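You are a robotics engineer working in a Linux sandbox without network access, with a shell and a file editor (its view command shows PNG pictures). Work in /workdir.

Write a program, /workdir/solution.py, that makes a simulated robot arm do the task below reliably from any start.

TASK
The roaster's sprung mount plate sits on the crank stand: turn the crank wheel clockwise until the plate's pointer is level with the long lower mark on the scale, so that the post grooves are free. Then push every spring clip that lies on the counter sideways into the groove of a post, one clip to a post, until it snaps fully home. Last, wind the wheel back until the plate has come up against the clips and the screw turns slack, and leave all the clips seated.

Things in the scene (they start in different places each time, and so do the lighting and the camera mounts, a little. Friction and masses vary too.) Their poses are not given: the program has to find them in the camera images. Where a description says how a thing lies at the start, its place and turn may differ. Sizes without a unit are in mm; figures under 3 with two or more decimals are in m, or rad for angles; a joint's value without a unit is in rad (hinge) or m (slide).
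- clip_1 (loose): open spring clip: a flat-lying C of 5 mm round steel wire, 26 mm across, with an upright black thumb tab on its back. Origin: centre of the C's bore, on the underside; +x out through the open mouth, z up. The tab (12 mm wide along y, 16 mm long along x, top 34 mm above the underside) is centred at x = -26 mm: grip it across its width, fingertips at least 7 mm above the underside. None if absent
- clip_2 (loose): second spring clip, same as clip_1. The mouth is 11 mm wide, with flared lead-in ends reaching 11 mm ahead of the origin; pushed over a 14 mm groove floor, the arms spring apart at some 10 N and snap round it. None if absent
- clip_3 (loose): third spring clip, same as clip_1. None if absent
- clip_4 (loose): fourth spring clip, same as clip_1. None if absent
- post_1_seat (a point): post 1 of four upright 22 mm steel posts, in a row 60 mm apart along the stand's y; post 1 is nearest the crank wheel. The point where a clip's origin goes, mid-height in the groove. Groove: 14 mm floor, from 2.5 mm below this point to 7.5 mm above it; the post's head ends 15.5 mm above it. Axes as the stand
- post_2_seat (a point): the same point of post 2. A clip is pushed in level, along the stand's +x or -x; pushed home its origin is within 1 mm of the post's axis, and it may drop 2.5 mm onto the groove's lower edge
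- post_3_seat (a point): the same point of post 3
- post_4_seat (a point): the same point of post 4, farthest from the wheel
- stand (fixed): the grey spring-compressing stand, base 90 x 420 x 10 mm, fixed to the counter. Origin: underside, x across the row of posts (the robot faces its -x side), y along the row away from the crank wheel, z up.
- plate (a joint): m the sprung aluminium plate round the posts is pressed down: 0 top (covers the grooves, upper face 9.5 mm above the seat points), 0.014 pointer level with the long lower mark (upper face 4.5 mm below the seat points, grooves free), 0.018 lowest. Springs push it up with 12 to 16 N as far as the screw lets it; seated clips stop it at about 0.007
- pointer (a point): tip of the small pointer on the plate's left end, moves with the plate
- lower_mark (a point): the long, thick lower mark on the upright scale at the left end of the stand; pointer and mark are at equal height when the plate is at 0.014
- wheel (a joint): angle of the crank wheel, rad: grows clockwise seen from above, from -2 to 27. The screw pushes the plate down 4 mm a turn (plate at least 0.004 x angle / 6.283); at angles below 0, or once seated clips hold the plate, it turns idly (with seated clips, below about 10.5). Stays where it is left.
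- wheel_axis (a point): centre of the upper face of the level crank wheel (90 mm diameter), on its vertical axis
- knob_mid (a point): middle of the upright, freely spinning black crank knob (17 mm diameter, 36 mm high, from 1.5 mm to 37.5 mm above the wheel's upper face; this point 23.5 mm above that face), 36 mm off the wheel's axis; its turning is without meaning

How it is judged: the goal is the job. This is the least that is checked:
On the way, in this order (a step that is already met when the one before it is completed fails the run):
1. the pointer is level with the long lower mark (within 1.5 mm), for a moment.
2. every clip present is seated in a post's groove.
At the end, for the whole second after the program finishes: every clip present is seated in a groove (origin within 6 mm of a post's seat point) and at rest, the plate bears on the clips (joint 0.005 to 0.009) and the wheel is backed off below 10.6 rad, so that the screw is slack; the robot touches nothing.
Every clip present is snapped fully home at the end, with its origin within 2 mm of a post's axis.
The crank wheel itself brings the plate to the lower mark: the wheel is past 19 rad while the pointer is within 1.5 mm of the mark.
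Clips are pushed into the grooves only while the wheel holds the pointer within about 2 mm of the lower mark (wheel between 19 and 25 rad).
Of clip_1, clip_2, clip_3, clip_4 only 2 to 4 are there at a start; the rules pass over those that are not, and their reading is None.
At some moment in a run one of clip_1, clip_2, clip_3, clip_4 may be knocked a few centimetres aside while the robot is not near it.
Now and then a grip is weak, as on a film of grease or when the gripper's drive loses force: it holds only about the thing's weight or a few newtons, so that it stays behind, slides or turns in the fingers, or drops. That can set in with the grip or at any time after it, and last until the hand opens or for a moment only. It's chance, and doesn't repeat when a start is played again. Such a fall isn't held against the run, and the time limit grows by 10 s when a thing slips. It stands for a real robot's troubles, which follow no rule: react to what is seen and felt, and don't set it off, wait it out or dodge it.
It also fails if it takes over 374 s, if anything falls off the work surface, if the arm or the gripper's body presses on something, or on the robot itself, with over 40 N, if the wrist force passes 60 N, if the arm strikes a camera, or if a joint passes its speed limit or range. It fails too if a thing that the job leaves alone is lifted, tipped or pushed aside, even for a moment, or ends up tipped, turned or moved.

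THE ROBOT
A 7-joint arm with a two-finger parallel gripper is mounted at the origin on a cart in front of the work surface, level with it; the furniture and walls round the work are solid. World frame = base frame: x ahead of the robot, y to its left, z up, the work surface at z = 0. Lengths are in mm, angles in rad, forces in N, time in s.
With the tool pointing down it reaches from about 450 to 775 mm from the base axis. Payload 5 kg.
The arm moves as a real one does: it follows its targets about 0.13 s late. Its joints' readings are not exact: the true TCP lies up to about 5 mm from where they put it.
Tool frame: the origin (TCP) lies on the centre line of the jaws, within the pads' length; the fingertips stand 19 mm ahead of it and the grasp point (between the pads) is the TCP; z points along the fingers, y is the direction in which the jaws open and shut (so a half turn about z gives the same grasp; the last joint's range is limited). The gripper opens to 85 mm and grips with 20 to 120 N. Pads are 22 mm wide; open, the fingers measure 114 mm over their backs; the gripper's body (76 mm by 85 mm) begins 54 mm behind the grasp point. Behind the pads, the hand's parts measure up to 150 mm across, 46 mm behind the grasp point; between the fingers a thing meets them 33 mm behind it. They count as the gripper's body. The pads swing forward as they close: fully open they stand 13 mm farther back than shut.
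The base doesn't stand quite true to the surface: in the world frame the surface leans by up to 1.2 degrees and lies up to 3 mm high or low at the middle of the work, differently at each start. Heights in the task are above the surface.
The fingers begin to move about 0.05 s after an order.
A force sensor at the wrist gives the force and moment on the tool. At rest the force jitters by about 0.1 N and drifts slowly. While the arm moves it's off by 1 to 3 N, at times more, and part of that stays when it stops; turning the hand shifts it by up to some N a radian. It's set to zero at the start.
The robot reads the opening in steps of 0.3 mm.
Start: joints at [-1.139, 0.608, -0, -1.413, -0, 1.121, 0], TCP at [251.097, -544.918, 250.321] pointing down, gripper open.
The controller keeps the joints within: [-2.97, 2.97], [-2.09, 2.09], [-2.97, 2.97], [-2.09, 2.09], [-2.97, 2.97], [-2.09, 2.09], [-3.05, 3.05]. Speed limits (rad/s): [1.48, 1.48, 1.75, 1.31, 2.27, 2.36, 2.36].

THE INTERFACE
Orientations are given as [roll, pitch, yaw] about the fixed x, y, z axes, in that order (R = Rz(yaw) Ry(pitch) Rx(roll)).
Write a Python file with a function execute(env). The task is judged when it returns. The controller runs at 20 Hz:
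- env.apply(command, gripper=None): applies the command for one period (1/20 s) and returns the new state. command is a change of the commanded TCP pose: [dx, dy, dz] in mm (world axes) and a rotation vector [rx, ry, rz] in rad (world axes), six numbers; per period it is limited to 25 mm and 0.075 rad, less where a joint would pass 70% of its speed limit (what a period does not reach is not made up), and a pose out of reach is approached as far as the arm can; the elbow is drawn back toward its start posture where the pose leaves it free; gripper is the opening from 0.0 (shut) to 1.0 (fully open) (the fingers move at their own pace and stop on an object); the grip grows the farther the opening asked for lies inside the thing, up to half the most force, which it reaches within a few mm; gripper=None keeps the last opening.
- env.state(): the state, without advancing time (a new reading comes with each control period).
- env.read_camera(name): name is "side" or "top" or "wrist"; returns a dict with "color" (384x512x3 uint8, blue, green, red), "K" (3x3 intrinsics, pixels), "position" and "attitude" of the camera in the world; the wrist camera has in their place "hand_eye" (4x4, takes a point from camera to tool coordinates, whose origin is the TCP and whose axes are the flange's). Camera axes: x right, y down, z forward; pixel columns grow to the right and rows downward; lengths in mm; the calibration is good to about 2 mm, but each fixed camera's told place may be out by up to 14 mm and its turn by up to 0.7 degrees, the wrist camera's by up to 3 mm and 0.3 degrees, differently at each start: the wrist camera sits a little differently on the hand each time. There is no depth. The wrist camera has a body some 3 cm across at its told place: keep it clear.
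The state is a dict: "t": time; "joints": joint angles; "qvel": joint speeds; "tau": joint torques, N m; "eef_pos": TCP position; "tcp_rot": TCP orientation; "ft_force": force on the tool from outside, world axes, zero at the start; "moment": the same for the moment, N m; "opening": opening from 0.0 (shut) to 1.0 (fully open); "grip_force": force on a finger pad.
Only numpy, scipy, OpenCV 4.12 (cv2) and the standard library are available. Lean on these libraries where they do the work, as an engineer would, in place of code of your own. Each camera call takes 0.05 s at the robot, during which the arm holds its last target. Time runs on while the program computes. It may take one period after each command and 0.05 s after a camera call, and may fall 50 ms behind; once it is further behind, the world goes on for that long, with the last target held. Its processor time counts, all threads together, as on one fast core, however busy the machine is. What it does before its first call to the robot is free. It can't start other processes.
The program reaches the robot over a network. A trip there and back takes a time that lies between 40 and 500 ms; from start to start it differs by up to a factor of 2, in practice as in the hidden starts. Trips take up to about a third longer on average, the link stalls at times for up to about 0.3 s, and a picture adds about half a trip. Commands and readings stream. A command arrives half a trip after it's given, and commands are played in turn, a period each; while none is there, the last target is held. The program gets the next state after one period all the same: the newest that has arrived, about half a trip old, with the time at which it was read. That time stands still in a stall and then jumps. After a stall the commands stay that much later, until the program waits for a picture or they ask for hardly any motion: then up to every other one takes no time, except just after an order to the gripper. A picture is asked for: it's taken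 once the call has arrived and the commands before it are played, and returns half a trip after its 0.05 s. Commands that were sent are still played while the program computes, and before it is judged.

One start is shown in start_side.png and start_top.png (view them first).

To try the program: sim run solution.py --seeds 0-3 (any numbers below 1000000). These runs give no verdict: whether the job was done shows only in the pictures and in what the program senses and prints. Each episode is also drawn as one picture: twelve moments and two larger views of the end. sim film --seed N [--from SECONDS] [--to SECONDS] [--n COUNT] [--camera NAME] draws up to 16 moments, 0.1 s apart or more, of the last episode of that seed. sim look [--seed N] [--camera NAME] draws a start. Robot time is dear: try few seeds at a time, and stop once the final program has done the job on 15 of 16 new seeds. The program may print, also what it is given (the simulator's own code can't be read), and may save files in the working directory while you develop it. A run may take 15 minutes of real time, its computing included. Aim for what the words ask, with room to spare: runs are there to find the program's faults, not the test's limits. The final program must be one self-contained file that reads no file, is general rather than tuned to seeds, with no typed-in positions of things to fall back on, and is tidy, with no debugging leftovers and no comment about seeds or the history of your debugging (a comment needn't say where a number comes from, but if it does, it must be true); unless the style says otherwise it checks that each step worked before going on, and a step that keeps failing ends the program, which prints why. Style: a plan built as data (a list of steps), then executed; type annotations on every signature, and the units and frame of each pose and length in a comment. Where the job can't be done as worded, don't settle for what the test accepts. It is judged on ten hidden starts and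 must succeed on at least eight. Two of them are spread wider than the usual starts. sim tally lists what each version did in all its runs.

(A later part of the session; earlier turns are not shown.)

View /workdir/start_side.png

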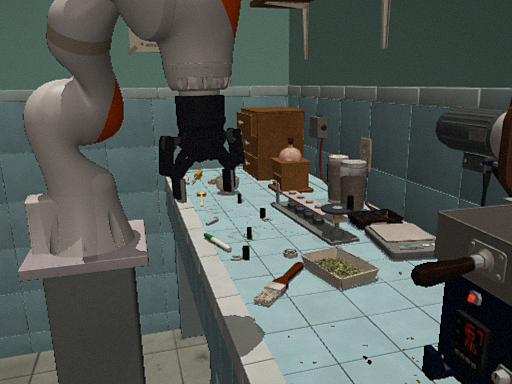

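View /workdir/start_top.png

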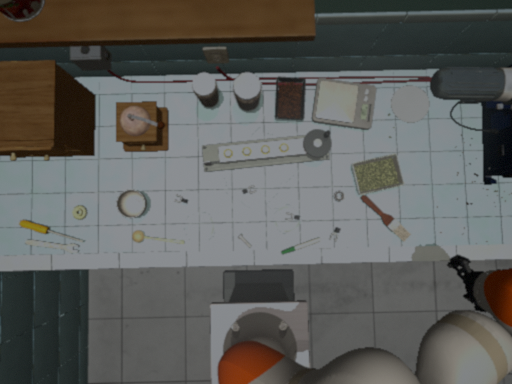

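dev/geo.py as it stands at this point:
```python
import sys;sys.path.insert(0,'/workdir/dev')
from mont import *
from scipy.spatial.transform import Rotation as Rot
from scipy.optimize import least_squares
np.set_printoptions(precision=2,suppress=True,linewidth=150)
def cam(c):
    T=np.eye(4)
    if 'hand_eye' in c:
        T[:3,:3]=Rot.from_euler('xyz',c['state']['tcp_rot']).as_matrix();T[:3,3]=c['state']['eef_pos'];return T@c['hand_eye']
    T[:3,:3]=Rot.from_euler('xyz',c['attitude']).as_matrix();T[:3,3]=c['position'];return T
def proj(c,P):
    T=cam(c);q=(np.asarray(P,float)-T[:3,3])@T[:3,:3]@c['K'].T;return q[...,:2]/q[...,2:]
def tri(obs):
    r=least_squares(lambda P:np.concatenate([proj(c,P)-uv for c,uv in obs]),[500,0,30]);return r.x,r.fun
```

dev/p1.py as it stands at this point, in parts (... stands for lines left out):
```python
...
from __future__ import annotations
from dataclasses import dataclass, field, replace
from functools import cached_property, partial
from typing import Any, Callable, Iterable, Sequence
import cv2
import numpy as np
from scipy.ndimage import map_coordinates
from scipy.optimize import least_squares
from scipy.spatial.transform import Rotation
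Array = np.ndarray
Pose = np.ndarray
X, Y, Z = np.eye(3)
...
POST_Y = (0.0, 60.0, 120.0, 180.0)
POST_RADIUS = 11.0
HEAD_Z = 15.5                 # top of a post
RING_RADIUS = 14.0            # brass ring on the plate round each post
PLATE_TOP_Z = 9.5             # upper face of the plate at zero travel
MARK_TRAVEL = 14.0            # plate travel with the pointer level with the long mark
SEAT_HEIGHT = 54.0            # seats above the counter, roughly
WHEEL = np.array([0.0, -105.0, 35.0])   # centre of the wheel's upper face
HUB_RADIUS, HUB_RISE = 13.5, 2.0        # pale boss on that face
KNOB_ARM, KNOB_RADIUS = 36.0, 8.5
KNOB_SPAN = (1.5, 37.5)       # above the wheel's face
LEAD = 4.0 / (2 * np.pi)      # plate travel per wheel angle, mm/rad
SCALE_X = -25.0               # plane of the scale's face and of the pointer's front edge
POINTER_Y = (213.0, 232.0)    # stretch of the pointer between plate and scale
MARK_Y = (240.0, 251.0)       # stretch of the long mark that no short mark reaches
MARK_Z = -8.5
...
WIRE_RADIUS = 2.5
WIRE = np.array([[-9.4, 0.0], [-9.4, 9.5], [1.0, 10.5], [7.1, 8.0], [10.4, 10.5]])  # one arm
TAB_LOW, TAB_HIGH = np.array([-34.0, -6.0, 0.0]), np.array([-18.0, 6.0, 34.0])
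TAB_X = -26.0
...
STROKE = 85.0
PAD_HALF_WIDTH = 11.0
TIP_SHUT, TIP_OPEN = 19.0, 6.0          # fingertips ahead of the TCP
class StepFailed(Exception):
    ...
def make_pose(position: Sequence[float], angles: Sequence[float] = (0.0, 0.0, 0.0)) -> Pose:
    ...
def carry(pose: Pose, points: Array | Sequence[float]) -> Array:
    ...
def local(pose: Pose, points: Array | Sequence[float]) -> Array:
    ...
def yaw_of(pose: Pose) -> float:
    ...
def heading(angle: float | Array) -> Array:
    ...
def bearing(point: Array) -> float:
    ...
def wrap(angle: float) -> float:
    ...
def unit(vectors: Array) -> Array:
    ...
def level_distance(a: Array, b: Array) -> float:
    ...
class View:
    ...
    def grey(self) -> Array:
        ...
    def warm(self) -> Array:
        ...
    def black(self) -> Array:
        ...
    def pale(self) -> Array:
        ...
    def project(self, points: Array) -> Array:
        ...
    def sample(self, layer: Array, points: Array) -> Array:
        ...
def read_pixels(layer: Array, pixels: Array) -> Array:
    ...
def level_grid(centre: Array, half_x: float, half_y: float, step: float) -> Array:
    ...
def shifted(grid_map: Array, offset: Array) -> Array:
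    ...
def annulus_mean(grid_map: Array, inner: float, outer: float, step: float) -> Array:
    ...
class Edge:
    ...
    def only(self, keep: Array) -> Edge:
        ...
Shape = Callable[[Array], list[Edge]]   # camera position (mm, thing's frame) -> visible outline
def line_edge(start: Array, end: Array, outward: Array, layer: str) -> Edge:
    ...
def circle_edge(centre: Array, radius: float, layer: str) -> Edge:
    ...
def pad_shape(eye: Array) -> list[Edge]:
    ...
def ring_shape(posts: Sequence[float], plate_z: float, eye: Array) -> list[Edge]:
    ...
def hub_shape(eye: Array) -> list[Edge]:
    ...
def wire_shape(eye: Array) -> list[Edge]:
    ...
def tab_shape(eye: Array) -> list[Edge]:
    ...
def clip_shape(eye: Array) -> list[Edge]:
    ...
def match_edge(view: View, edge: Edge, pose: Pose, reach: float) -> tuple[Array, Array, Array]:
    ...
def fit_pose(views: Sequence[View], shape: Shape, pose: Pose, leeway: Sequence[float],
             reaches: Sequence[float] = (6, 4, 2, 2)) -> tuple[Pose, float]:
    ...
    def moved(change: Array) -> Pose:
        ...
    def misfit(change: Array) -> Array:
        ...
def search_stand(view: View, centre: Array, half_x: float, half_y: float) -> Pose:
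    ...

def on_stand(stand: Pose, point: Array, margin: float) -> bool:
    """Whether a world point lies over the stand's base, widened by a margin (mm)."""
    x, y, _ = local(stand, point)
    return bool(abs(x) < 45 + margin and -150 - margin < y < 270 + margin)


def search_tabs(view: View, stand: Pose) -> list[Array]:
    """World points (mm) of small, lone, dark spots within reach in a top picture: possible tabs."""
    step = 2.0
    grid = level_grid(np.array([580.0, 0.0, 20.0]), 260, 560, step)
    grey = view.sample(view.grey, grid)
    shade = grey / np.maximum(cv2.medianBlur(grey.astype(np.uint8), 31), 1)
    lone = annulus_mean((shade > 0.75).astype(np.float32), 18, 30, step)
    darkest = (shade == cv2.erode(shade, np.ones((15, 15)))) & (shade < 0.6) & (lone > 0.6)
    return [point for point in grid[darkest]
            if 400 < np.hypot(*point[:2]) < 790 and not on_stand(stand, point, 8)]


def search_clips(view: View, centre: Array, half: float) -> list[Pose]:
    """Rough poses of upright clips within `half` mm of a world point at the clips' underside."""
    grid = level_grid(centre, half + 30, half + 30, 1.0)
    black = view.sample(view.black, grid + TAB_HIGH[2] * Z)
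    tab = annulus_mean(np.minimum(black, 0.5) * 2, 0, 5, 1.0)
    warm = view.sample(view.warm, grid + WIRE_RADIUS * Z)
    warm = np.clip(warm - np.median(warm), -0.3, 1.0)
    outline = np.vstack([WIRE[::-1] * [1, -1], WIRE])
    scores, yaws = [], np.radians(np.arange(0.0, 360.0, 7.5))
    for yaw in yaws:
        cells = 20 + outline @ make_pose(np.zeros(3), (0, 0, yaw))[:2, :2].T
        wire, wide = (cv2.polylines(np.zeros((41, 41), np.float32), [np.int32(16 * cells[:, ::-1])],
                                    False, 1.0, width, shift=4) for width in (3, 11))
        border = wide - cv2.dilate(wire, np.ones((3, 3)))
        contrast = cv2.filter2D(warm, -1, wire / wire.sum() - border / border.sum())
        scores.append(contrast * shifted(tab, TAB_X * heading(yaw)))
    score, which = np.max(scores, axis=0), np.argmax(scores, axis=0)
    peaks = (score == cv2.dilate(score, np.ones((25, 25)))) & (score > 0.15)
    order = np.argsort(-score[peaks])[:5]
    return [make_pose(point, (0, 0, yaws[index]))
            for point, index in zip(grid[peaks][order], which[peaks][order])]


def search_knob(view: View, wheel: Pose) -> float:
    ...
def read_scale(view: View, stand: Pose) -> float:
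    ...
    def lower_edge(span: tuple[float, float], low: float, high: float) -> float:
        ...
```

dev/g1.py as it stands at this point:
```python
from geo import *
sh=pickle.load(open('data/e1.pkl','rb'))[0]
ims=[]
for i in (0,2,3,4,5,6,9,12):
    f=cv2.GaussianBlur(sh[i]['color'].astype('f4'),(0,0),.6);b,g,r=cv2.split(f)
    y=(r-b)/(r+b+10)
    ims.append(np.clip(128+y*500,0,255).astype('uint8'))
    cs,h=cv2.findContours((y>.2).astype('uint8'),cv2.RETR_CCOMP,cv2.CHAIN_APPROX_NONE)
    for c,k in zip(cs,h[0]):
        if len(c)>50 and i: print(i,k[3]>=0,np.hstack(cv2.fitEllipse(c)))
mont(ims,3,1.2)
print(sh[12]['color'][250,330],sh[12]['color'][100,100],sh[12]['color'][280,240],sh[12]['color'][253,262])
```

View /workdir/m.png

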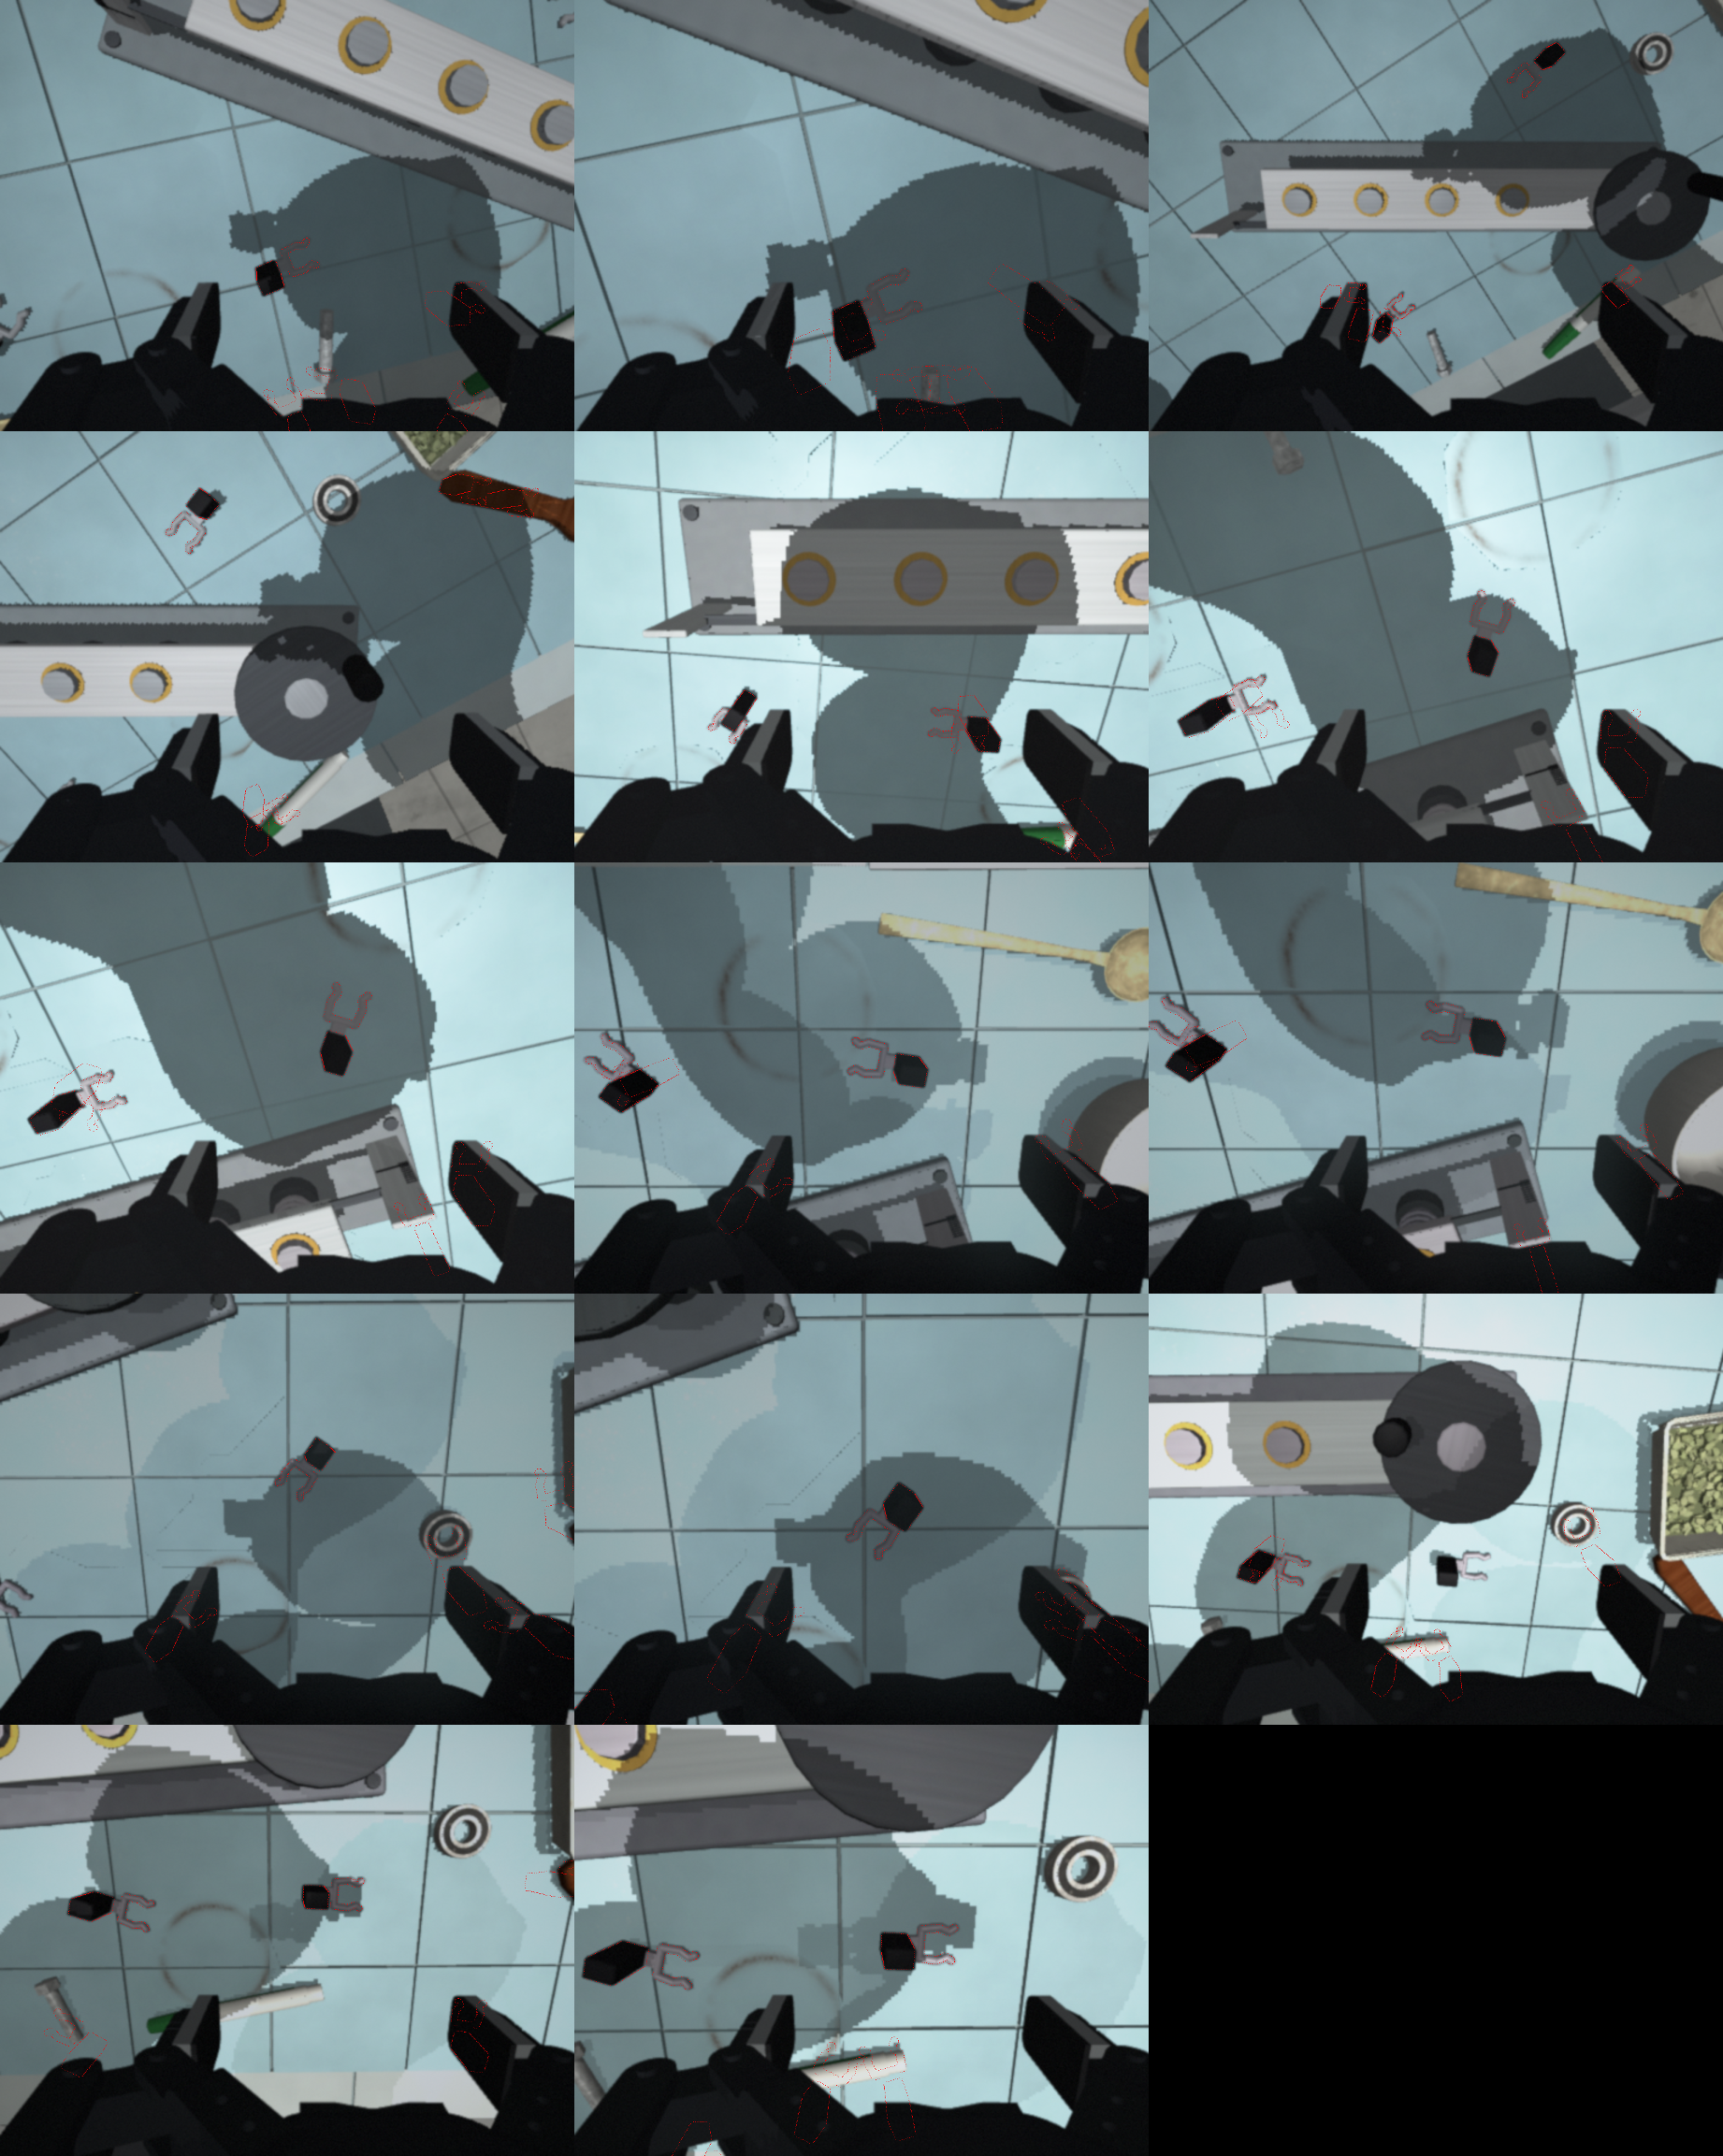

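```bash
cd /workdir; mkdir -p data/top; for s in $(seq 0 47); do f=$(sim look --seed $s --camera top | awk '{print $2}'); mv $f data/top/$s.png; done
python3 - <<'E'
import re
s=open('dev/p1.py').read()
a=s.index('def search_tabs');b=s.index('def search_clips')
s=s[:a]+'''def search_tabs(view: View, stand: Pose) -> list[Array]:
    """World points (mm) of small, lone, dark spots within reach in a top picture: possible tabs."""
    step = 2.0
    grid = level_grid(np.array([580.0, 0.0, 20.0]), 260, 560, step)
    grey, warm = view.sample(view.grey, grid), view.sample(view.warm, grid)
    shade = grey / np.maximum(cv2.medianBlur(grey.astype(np.uint8), 61), 1)
    bare = (shade > 0.7) & (warm < np.median(warm) + 1.0)
    lone = annulus_mean(bare.astype(np.float32), 16, 30, step)
    darkest = (shade == cv2.erode(shade, np.ones((15, 15)))) & (shade < 0.6) & (lone > 0.6)
    return [(point,s,l,w) for point,s,l,w in zip(grid[darkest],shade[darkest],lone[darkest],warm[darkest])
            if 400 < np.hypot(*point[:2]) < 790 and not on_stand(stand, point, 8)]


'''+s[b:]
open('dev/p1.py','w').write(s)
E
cat > dev/t2.py <<'E'
from geo import *
from p1 import *
c=pickle.load(open('data/e1.pkl','rb'))[0][0];ims=[]
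for k in range(48):
    v=View(cv2.imread(f'data/top/{k}.png'),c['K'],cam(c));s=search_stand(v,np.array([580,0,0]),300,560)
    im=v.image.copy();T=search_tabs(v,s)
    print(k,s[:2,3],round(yaw_of(s),2),' '.join(f'({p[0]:.0f},{p[1]:.0f} {a:.2f} {b:.2f} {w:.1f})' for p,a,b,w in T))
    for p in T: cv2.circle(im,np.int32(v.project(p[0])),8,(0,0,255))
    cv2.circle(im,np.int32(v.project(s[:3,3])),3,(255,0,0))
    ims.append(im[85:270,90:420])
mont(ims,6,1)
E
python3 dev/t2.py
```

View /workdir/m.png

```text
0 [488. -98.] -0.58 (420,-428 0.30 0.65 6.0) (422,278 0.21 1.00 -0.3) (428,82 0.28 1.00 -0.4) (456,-380 0.31 0.72 5.9) (484,-352 0.31 0.66 6.1) (570,-190 0.25 1.00 -0.5) (728,-296 0.55 0.63 -0.5) (738,-240 0.56 0.63 -0.5) (746,-206 0.56 0.78 -0.4)
1 [700. -56.] 0.0 (398,-96 0.38 0.88 -1.3) (402,-76 0.38 0.89 -1.1) (480,76 0.27 1.00 -0.6) (492,-356 0.30 0.67 6.2) (518,-324 0.29 0.63 5.5) (532,-122 0.19 1.00 -0.4) (548,300 0.19 1.00 -0.4) (556,146 0.19 1.00 -0.3)
2 [616. -20.] -0.08 (384,408 0.58 0.69 1.5) (394,-102 0.40 0.92 -1.3) (452,-410 0.29 0.69 6.4) (476,-378 0.31 0.72 6.0) (486,118 0.26 0.99 -0.4) (490,-362 0.31 0.71 6.1) (506,-202 0.20 0.99 -0.2) (506,-34 0.27 0.98 -0.4) (508,178 0.25 0.98 -0.4) (514,-334 0.31 0.67 6.2) (622,-308 0.52 0.64 0.7) (632,-196 0.60 0.61 -0.9) (766,-188 0.55 0.72 -0.3)
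3 [634. -84.] 0.1 (320,-374 0.48 0.91 -0.3) (360,-480 0.55 0.76 -1.1) (380,-512 0.55 0.84 -1.2) (418,-106 0.35 0.90 -1.5) (446,-422 0.30 0.67 5.8) (484,-370 0.31 0.72 5.8) (510,-340 0.31 0.67 6.1) (510,-34 0.41 1.00 -0.5) (514,142 0.38 1.00 -0.4)
4 [618.  76.] 0.34 (420,-410 0.31 0.70 6.3) (420,282 0.28 1.00 -0.4) (438,114 0.30 1.00 -0.4) (456,-358 0.32 0.72 6.3) (462,386 0.51 0.83 -0.5) (464,478 0.43 0.82 0.3) (482,-328 0.31 0.79 6.2) (540,-136 0.27 1.00 -0.5) (542,-448 0.54 0.61 0.5) (592,-304 0.58 0.67 0.6) (616,-432 0.54 0.65 0.4) (714,-332 0.53 0.93 -0.5) (722,-290 0.53 0.88 -0.4) (722,-272 0.54 0.88 -0.6) (726,-250 0.53 0.88 -0.5) (732,-220 0.52 0.88 -0.3) (736,-196 0.55 0.88 -0.4) (738,-174 0.56 0.94 -0.5)
5 [582. -48.] 0.1 (436,-410 0.32 0.70 6.2) (472,-358 0.32 0.71 6.3) (472,376 0.58 0.96 -0.3) (476,458 0.48 0.85 0.4) (478,-6 0.38 1.00 -0.1) (486,-148 0.31 1.00 -0.4) (498,-328 0.30 0.77 6.3) (502,374 0.58 0.93 -0.3) (606,-304 0.60 0.67 0.6) (736,-278 0.52 0.90 -0.2) (742,-242 0.54 0.89 -0.2) (746,-220 0.54 0.89 -0.2) (748,-200 0.56 0.89 -0.3) (756,-170 0.48 0.90 -0.3)
6 [630. -32.] 0.24 (434,-404 0.44 0.69 2.4) (462,-362 0.45 0.74 2.6) (474,44 0.45 1.00 -0.4) (496,-324 0.45 0.85 2.1) (504,380 0.60 0.92 -0.4) (522,468 0.51 0.84 -0.0) (544,-230 0.39 1.00 -0.6) (550,-448 0.58 0.69 0.1) (626,-434 0.58 0.66 0.1) (752,-216 0.55 0.87 -0.6) (758,-186 0.56 0.94 -0.5)
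7 [676. -56.] -0.29 (428,-84 0.36 0.90 -1.6) (444,-378 0.27 0.61 6.5) (452,-394 0.27 0.67 6.5) (490,-340 0.29 0.70 6.3) (508,252 0.27 1.00 -0.4) (508,402 0.39 0.85 -0.7) (508,498 0.46 0.82 0.3) (514,-314 0.28 0.71 6.5) (520,-210 0.59 0.92 -0.1) (520,-88 0.28 1.00 -0.7) (540,-292 0.59 0.62 -0.7) (558,60 0.34 1.00 -0.4) (648,-418 0.48 0.62 0.5)
8 [664. -26.] -0.08 (404,222 0.31 1.00 -0.2) (436,-406 0.30 0.71 6.4) (440,-132 0.30 1.00 -0.2) (452,392 0.53 0.88 -0.2) (466,468 0.43 0.81 0.6) (472,-356 0.31 0.73 6.4) (472,382 0.49 0.77 -0.2) (482,472 0.43 0.80 0.6) (498,-324 0.31 0.76 6.3) (500,214 0.31 1.00 -0.1) (514,90 0.34 1.00 -0.2) (610,-306 0.59 0.64 0.8) (628,-426 0.53 0.61 0.8) (736,-280 0.56 0.88 -0.0) (738,-260 0.53 0.88 -0.1) (742,-238 0.52 0.88 -0.0) (748,-196 0.57 0.89 -0.1) (756,-164 0.53 0.93 -0.1)
9 [666. -46.] -0.05 (428,-428 0.29 0.67 6.4) (466,-376 0.30 0.70 6.1) (492,-348 0.32 0.75 5.9) (496,356 0.51 0.81 -0.4) (514,204 0.27 1.00 -0.5) (518,442 0.44 0.80 0.4) (520,-152 0.27 1.00 -0.5) (520,16 0.29 1.00 -0.4) (528,-218 0.22 1.00 -0.5) (548,-470 0.50 0.62 0.5) (604,-328 0.51 0.65 0.7) (742,-254 0.42 0.78 -0.6) (746,-234 0.45 0.78 -0.6) (752,-204 0.45 0.90 -0.5)
10 [656. -42.] -0.31 (408,-96 0.46 0.91 -1.0) (450,-388 0.33 0.68 5.0) (468,104 0.43 1.00 -0.7) (486,-336 0.34 0.73 4.9) (512,-308 0.32 0.69 4.9) (528,-234 0.26 1.00 -0.6) (588,292 0.37 1.00 -0.7) (748,-248 0.57 0.68 -0.4) (756,-208 0.58 0.64 -0.3) (758,-184 0.58 0.67 -0.4) (766,-148 0.55 0.84 -0.5)
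11 [646. -40.] 0.08 (366,-216 0.19 0.98 -0.6) (404,-422 0.29 0.63 6.1) (440,-372 0.32 0.71 5.8) (474,-18 0.24 0.95 -0.7) (492,-74 0.21 0.95 -0.6) (576,-322 0.45 0.61 0.8) (702,-350 0.50 0.78 -0.4) (706,-324 0.54 0.71 -0.6)
12 [604.  54.] 0.0 (420,-396 0.28 0.67 6.4) (444,-362 0.30 0.71 6.0) (448,124 0.33 1.00 -0.4) (484,-322 0.29 0.77 6.4) (498,468 0.53 0.87 0.1) (508,380 0.53 0.93 -0.5) (518,468 0.53 0.85 0.2) (520,204 0.29 1.00 -0.4) (596,-306 0.55 0.63 0.5) (608,-430 0.46 0.62 0.4) (712,-338 0.50 0.92 -0.6) (722,-292 0.52 0.87 -0.5) (726,-270 0.50 0.87 -0.6) (732,-242 0.50 0.87 -0.6) (746,-178 0.49 0.89 -0.6)
13 [696. -26.] -0.13 (402,-88 0.45 0.91 -1.2) (456,-430 0.40 0.66 2.6) (476,-392 0.42 0.72 2.7) (506,-58 0.47 1.00 -0.7) (518,-346 0.42 0.72 2.3) (558,196 0.44 1.00 -0.8) (566,-148 0.41 1.00 -0.8) (568,118 0.44 1.00 -0.7)
14 [624. -26.] 0.16 (352,-518 0.60 1.00 -1.0) (392,-212 0.60 0.96 -0.9) (424,-426 0.27 0.68 6.0) (444,-392 0.28 0.70 5.3) (446,56 0.32 1.00 -0.4) (464,186 0.28 1.00 -0.4) (466,-460 0.59 0.95 -0.9) (488,-342 0.30 0.70 6.2) (496,-104 0.30 1.00 -0.3) (524,426 0.58 0.62 -0.7) (742,-210 0.58 0.69 -0.3) (760,-172 0.59 0.77 -0.5)
15 [604. -78.] -0.5 (374,-208 0.47 0.99 -0.3) (428,-132 0.47 1.00 -0.2) (434,-430 0.44 0.67 3.0) (434,-206 0.51 0.91 -0.6) (440,24 0.51 1.00 -0.2) (456,-392 0.45 0.70 2.9) (498,-344 0.45 0.84 2.3) (628,-456 0.48 0.60 0.3) (756,-218 0.57 0.89 -0.4) (762,-190 0.53 0.92 -0.4)
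16 [654.  40.] 0.21 (440,-414 0.29 0.64 6.5) (446,-64 0.31 1.00 -0.7) (458,-148 0.23 1.00 -0.7) (476,-366 0.30 0.68 6.1) (478,370 0.46 0.87 -0.5) (504,-338 0.30 0.72 6.5) (506,-6 0.28 1.00 -0.6) (516,198 0.25 1.00 -0.6) (534,440 0.48 0.86 0.2) (612,-316 0.52 0.62 0.5) (752,-230 0.42 0.83 -0.6) (762,-186 0.47 0.90 -0.5)
17 [620. -52.] -0.03 (412,-158 0.36 1.00 -0.5) (434,222 0.38 1.00 -0.5) (452,-424 0.42 0.66 2.9) (470,-388 0.42 0.68 2.5) (484,116 0.38 1.00 -0.5) (486,-372 0.42 0.71 2.7) (504,376 0.56 0.72 -0.2) (510,-38 0.38 1.00 -0.4) (512,-340 0.42 0.68 2.1) (648,-450 0.57 0.60 0.6)
18 [634. -46.] -0.05 (320,-354 0.53 0.81 -0.1) (320,-262 0.53 0.82 -0.1) (326,-234 0.52 0.71 -0.1) (352,-438 0.59 0.91 -1.0) (404,-538 0.56 0.84 -1.0) (426,246 0.22 0.99 -0.7) (432,-420 0.30 0.70 6.2) (464,168 0.27 1.00 -0.4) (472,-372 0.30 0.72 6.0) (490,-182 0.27 1.00 -0.5) (498,-344 0.29 0.67 6.4) (544,-20 0.27 1.00 -0.4) (744,-238 0.58 0.62 -0.4) (748,-216 0.59 0.63 -0.3) (752,-194 0.58 0.79 -0.3)
19 [618.   0.] -0.34 (320,-270 0.56 0.78 -0.2) (322,-322 0.56 0.78 -0.2) (440,-404 0.29 0.65 6.2) (452,20 0.41 1.00 -0.8) (458,284 0.38 1.00 -0.8) (474,-356 0.29 0.73 6.3) (490,108 0.41 1.00 -0.7) (498,376 0.59 0.63 -0.4) (500,-328 0.28 0.69 6.4) (530,-266 0.56 0.93 -0.1) (738,-276 0.54 0.63 -0.5) (748,-208 0.54 0.62 -0.5) (752,-184 0.51 0.66 -0.5) (756,-168 0.52 0.80 -0.7)
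20 [522.  94.] 0.08 (396,206 0.23 1.00 -0.5) (408,-140 0.57 1.00 -0.6) (432,-394 0.50 0.66 1.8) (448,-78 0.35 1.00 -0.6) (460,-362 0.52 0.65 1.1) (480,-340 0.52 0.69 1.2) (502,-314 0.50 0.83 0.9) (534,510 0.55 0.69 -0.9) (608,112 0.58 0.83 -0.9) (766,-156 0.53 0.72 -0.6)
21 [ 466. -116.] -0.73 (402,-390 0.29 0.62 6.3) (440,-342 0.29 0.68 5.5) (452,232 0.43 1.00 -0.9) (466,-316 0.30 0.68 5.2) (492,-242 0.24 1.00 -0.8) (520,108 0.42 1.00 -0.9) (524,160 0.43 1.00 -0.9) (696,-328 0.47 0.91 -0.6) (702,-298 0.46 0.75 -0.7) (722,-202 0.50 0.60 -0.6) (726,-180 0.50 0.68 -0.7)
22 [658. -42.] -0.05 (408,-412 0.30 0.69 6.4) (410,200 0.33 1.00 -0.4) (444,-362 0.32 0.72 6.2) (452,-206 0.26 1.00 -0.4) (472,452 0.46 0.81 0.4) (474,-334 0.32 0.75 6.3) (486,366 0.51 0.76 -0.4) (488,454 0.46 0.78 0.4) (510,18 0.35 1.00 -0.4) (524,386 0.57 0.88 -0.6) (536,134 0.29 1.00 -0.3) (580,-316 0.59 0.64 0.9) (702,-344 0.55 0.94 -0.2) (708,-306 0.55 0.90 -0.4) (716,-272 0.57 0.90 -0.2) (718,-256 0.56 0.89 -0.3) (722,-236 0.53 0.90 -0.2) (728,-204 0.59 0.91 -0.3) (734,-184 0.60 0.96 -0.4) (756,-66 0.21 0.62 1.3)
23 [614. -44.] -0.34 (370,-452 0.58 0.78 -0.7) (402,-76 0.38 0.87 -1.2) (430,-384 0.26 0.63 6.4) (466,-336 0.34 0.70 5.7) (478,26 0.25 0.92 -0.6) (530,160 0.23 0.99 -0.5) (726,-298 0.57 0.79 -0.4) (732,-276 0.57 0.61 -0.2) (758,-164 0.52 0.70 -0.3)
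24 [ 670. -136.] -0.18 (442,-430 0.33 0.67 5.6) (480,-376 0.33 0.69 6.2) (494,366 0.42 0.81 -0.6) (500,38 0.46 1.00 -0.2) (506,-348 0.33 0.82 6.2) (510,364 0.43 0.86 -0.4) (538,-114 0.32 1.00 -0.4) (544,268 0.30 1.00 -0.3) (544,436 0.38 0.82 0.2) (548,-22 0.34 1.00 -0.3) (564,-472 0.47 0.63 0.4) (642,-456 0.46 0.64 0.3)
25 [584.  22.] -0.08 (462,70 0.41 1.00 -0.8) (500,-314 0.47 0.62 1.1) (504,474 0.59 0.80 -0.0) (510,148 0.47 1.00 -0.8) (538,-178 0.34 1.00 -0.9) (600,-296 0.53 0.63 0.2) (738,-260 0.59 0.65 -0.5) (746,-220 0.57 0.61 -0.5) (752,-194 0.58 0.63 -0.4)
26 [ 620. -108.] 0.0 (426,-410 0.38 0.69 3.0) (446,80 0.44 1.00 -0.7) (462,-358 0.40 0.75 3.0) (492,-328 0.38 0.69 2.9) (578,194 0.36 1.00 -0.9) (620,-434 0.58 0.61 0.0) (742,-210 0.58 0.67 -0.6) (766,-134 0.29 0.61 -0.3) (770,-54 0.30 0.63 0.1)
27 [670.  20.] -0.08 (436,-386 0.28 0.63 6.7) (438,310 0.23 1.00 -0.8) (472,-340 0.28 0.68 5.9) (502,-310 0.27 0.61 6.3) (504,-32 0.29 1.00 -0.7) (510,116 0.23 1.00 -0.6) (540,-218 0.58 0.91 -0.1) (544,-196 0.59 0.89 -0.1) (556,-78 0.21 1.00 -0.5) (602,-276 0.59 0.67 -0.9) (762,-168 0.43 0.70 -0.4)
28 [688.  -2.] -0.05 (440,-392 0.29 0.66 6.3) (458,-236 0.25 1.00 -0.8) (462,-362 0.29 0.66 5.5) (472,402 0.50 0.86 -0.6) (490,184 0.30 1.00 -0.6) (502,-316 0.29 0.73 5.3) (524,474 0.48 0.84 0.0) (562,12 0.27 1.00 -0.5) (564,-436 0.46 0.62 0.3) (616,-290 0.52 0.61 0.3) (636,-420 0.46 0.60 0.3) (748,-248 0.44 0.77 -0.8) (752,-226 0.41 0.75 -0.7) (762,-164 0.46 0.85 -0.6)
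29 [628. -82.] -0.29 (414,-418 0.30 0.66 6.1) (450,-368 0.30 0.73 6.4) (478,-338 0.29 0.68 6.3) (490,134 0.28 1.00 -0.6) (522,-32 0.28 1.00 -0.5) (556,180 0.26 1.00 -0.5) (708,-348 0.55 0.94 -0.4) (712,-328 0.55 0.88 -0.3) (718,-296 0.59 0.65 -0.3) (726,-250 0.55 0.61 -0.3) (736,-194 0.55 0.72 -0.3)
30 [ 648. -108.] -0.13 (422,-64 0.28 0.95 -0.7) (476,-360 0.29 0.64 5.4) (498,-338 0.28 0.66 5.6) (506,-114 0.29 0.98 -0.8) (522,-262 0.60 0.88 -0.7) (522,-240 0.56 0.89 -0.7) (602,282 0.31 0.97 -0.9) (762,-190 0.45 0.64 -0.7)
31 [690. -18.] -0.1 (370,-428 0.59 0.66 -0.2) (418,-178 0.28 1.00 -0.5) (454,-362 0.28 0.66 5.3) (462,402 0.41 0.83 -0.8) (496,-318 0.30 0.66 5.4) (508,64 0.32 1.00 -0.5) (528,-238 0.57 0.90 -0.1) (536,456 0.41 0.79 0.2) (542,-254 0.59 0.88 -0.2) (566,-110 0.27 1.00 -0.5) (728,-302 0.35 0.74 -0.7) (738,-246 0.34 0.70 -0.7) (742,-230 0.35 0.70 -0.6) (746,-208 0.35 0.74 -0.6) (752,-178 0.39 0.83 -0.5) (758,78 0.58 0.69 -1.0) (774,102 0.59 0.77 -1.0)
32 [632.  98.] 0.37 (408,-34 0.41 0.91 -1.6) (428,-400 0.30 0.68 6.1) (448,206 0.24 1.00 -0.6) (462,-100 0.25 1.00 -0.5) (466,-348 0.31 0.71 6.2) (476,474 0.45 0.85 -0.0) (492,-318 0.30 0.79 5.8) (492,386 0.52 0.89 -0.7) (584,-166 0.20 1.00 -1.0) (728,-288 0.55 0.89 -0.6) (732,-266 0.51 0.90 -0.6) (738,-230 0.54 0.89 -0.6) (742,-206 0.49 0.91 -0.7) (754,-164 0.51 0.94 -0.7)
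33 [ 572. -106.] -0.55 (376,144 0.23 0.99 -0.7) (412,-428 0.31 0.62 6.1) (448,-378 0.31 0.68 6.0) (474,-348 0.33 0.77 5.6) (500,14 0.23 0.98 -0.7) (712,-322 0.52 0.87 -0.8) (716,-296 0.52 0.87 -0.8) (720,-272 0.51 0.85 -0.8) (726,-234 0.51 0.86 -0.9) (730,-210 0.52 0.85 -0.9) (736,-192 0.52 0.91 -0.8)
34 [612. -50.] -0.31 (408,160 0.43 1.00 -0.6) (418,-82 0.51 0.92 -0.8) (458,-416 0.46 0.67 2.1) (480,26 0.45 1.00 -0.5) (486,-366 0.46 0.71 1.7) (518,-332 0.46 0.78 1.8)
35 [ 670. -100.] -0.24 (362,-550 0.59 0.92 -1.0) (424,-412 0.43 0.70 2.4) (458,124 0.44 1.00 -0.8) (462,-360 0.45 0.75 2.3) (472,386 0.55 0.79 -0.6) (484,468 0.50 0.61 -0.3) (492,-334 0.45 0.68 2.1) (536,396 0.57 0.75 -0.9) (542,-102 0.42 1.00 -0.9) (776,-58 0.41 0.64 0.2)
36 [636. -28.] -0.16 (404,258 0.32 1.00 -0.5) (418,-430 0.42 0.68 2.9) (426,50 0.40 1.00 -0.6) (428,-148 0.38 1.00 -0.6) (438,-394 0.42 0.70 2.7) (478,360 0.52 0.87 -0.2) (480,-350 0.43 0.78 2.8) (504,442 0.49 0.84 0.2) (536,-30 0.37 1.00 -0.5) (538,-470 0.55 0.63 0.4) (592,-326 0.60 0.67 0.4) (614,-456 0.56 0.66 0.3) (718,-324 0.55 0.87 -0.3) (722,-292 0.54 0.86 -0.5) (726,-272 0.54 0.84 -0.4) (730,-248 0.52 0.85 -0.4) (738,-204 0.53 0.90 -0.3)
37 [ 662. -118.] -0.18 (414,-412 0.29 0.68 6.2) (428,44 0.30 1.00 -0.5) (450,-364 0.29 0.73 6.4) (460,-72 0.26 1.00 -0.3) (478,-338 0.29 0.74 6.7) (484,370 0.51 0.63 -0.4) (494,458 0.40 0.77 0.3) (502,370 0.52 0.70 -0.4) (508,-206 0.22 1.00 -0.4) (586,-316 0.56 0.66 0.6) (706,-354 0.52 0.94 -0.5) (712,-324 0.54 0.88 -0.4) (716,-304 0.57 0.90 -0.4) (722,-266 0.54 0.90 -0.6) (728,-238 0.55 0.88 -0.5) (736,-200 0.54 0.94 -0.5)
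38 [ 530. -134.] -0.31 (372,-210 0.36 1.00 -0.6) (388,-142 0.37 1.00 -0.6) (414,-430 0.39 0.68 2.9) (446,200 0.40 1.00 -0.6) (452,-378 0.40 0.73 3.0) (476,-350 0.40 0.82 3.1) (482,458 0.44 0.73 -0.0) (590,-326 0.58 0.66 0.3) (722,-310 0.57 0.90 -0.4) (726,-288 0.57 0.89 -0.4) (732,-254 0.57 0.90 -0.4) (738,-214 0.59 0.89 -0.5) (742,-196 0.58 0.95 -0.5) (760,-78 0.36 0.61 0.5)
39 [682.  -8.] 0.13 (432,-420 0.36 0.70 4.4) (452,-426 0.35 0.68 6.4) (480,-44 0.33 1.00 -0.5) (488,-376 0.30 0.73 6.1) (498,360 0.53 0.88 -0.4) (498,448 0.48 0.81 0.2) (514,-348 0.29 0.74 6.6) (516,200 0.29 1.00 -0.5) (530,-172 0.27 1.00 -0.5) (546,376 0.60 0.86 -0.9) (580,-110 0.29 1.00 -0.4)
40 [ 566. -126.] -0.31 (386,-196 0.41 1.00 -0.7) (408,-434 0.40 0.72 2.5) (448,-388 0.41 0.73 3.1) (460,-6 0.41 1.00 -0.7) (474,200 0.35 1.00 -0.9) (480,-356 0.40 0.67 3.1) (726,-300 0.56 0.74 -0.6) (732,-264 0.53 0.79 -0.7) (742,-220 0.54 0.85 -0.5)
41 [660. -96.] -0.08 (408,-416 0.44 0.69 2.4) (436,274 0.30 1.00 -0.5) (450,18 0.46 1.00 -0.7) (470,-210 0.59 1.00 -0.3) (472,-332 0.56 0.87 0.8) (510,-26 0.44 1.00 -0.7) (512,-110 0.43 1.00 -0.6) (702,-350 0.58 0.94 -0.5) (732,-194 0.59 0.79 -0.3)
42 [ 642. -118.] -0.31 (386,-402 0.45 0.74 1.9) (420,-372 0.47 0.71 2.3) (436,-356 0.47 0.73 2.1) (446,-100 0.42 1.00 -0.7) (446,222 0.42 1.00 -0.8) (462,-328 0.47 0.85 2.1) (468,386 0.54 0.87 -0.7) (480,174 0.42 1.00 -0.7) (484,382 0.54 0.87 -0.6) (488,-194 0.39 1.00 -0.7) (504,468 0.51 0.81 -0.2) (514,-452 0.59 0.71 -0.0) (596,-432 0.58 0.64 -0.1) (662,312 0.54 0.66 1.7) (696,-338 0.52 0.88 -0.7) (702,-306 0.54 0.85 -0.7) (716,-236 0.51 0.82 -0.7) (722,-208 0.52 0.81 -0.7) (726,-190 0.53 0.91 -0.6)
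43 [674. -94.] 0.05 (398,-228 0.25 0.99 -0.4) (406,-96 0.38 0.91 -1.1) (450,-414 0.30 0.69 6.6) (454,-2 0.34 1.00 -0.1) (482,458 0.52 0.69 0.5) (486,-364 0.31 0.72 6.5) (490,312 0.28 1.00 -0.3) (512,-334 0.29 0.70 6.6) (526,380 0.54 0.86 -0.3) (558,-38 0.33 1.00 -0.1)
44 [ 618. -126.] -0.26 (458,-388 0.28 0.64 5.6) (496,-346 0.34 0.64 5.6) (538,-8 0.23 0.99 -0.6) (578,148 0.23 0.97 -0.5) (762,-188 0.50 0.73 -0.3)
45 [570. -40.] 0.0 (406,18 0.24 0.96 -0.7) (422,-408 0.29 0.67 6.0) (434,-130 0.22 0.90 -0.8) (448,258 0.17 0.94 -0.7) (458,-358 0.31 0.70 5.9) (476,-198 0.54 0.75 0.0) (486,-220 0.50 0.73 0.1) (716,-332 0.52 0.76 -0.4) (722,-296 0.53 0.62 -0.5) (740,-184 0.51 0.61 -0.5)
46 [680. -86.] -0.18 (386,-116 0.32 0.81 -1.4) (434,-246 0.23 1.00 -0.3) (448,82 0.30 1.00 -0.3) (480,22 0.32 1.00 -0.4) (486,448 0.48 0.86 0.3) (516,-346 0.39 0.74 2.6) (516,364 0.52 0.90 -0.5) (540,-328 0.57 0.65 -0.7) (550,384 0.53 0.89 -0.7) (560,414 0.59 0.89 -0.8)
47 [612. -62.] -0.52 (396,-204 0.24 1.00 -0.6) (450,-436 0.28 0.66 6.4) (458,128 0.26 1.00 -0.5) (472,448 0.50 0.82 0.2) (476,366 0.48 0.81 -0.8) (486,-382 0.28 0.71 6.2) (502,-38 0.29 1.00 -0.6) (504,366 0.50 0.77 -0.4) (510,452 0.51 0.79 0.1) (514,-356 0.29 0.71 6.5) (566,220 0.22 1.00 -0.6) (624,-330 0.58 0.62 0.6)
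```

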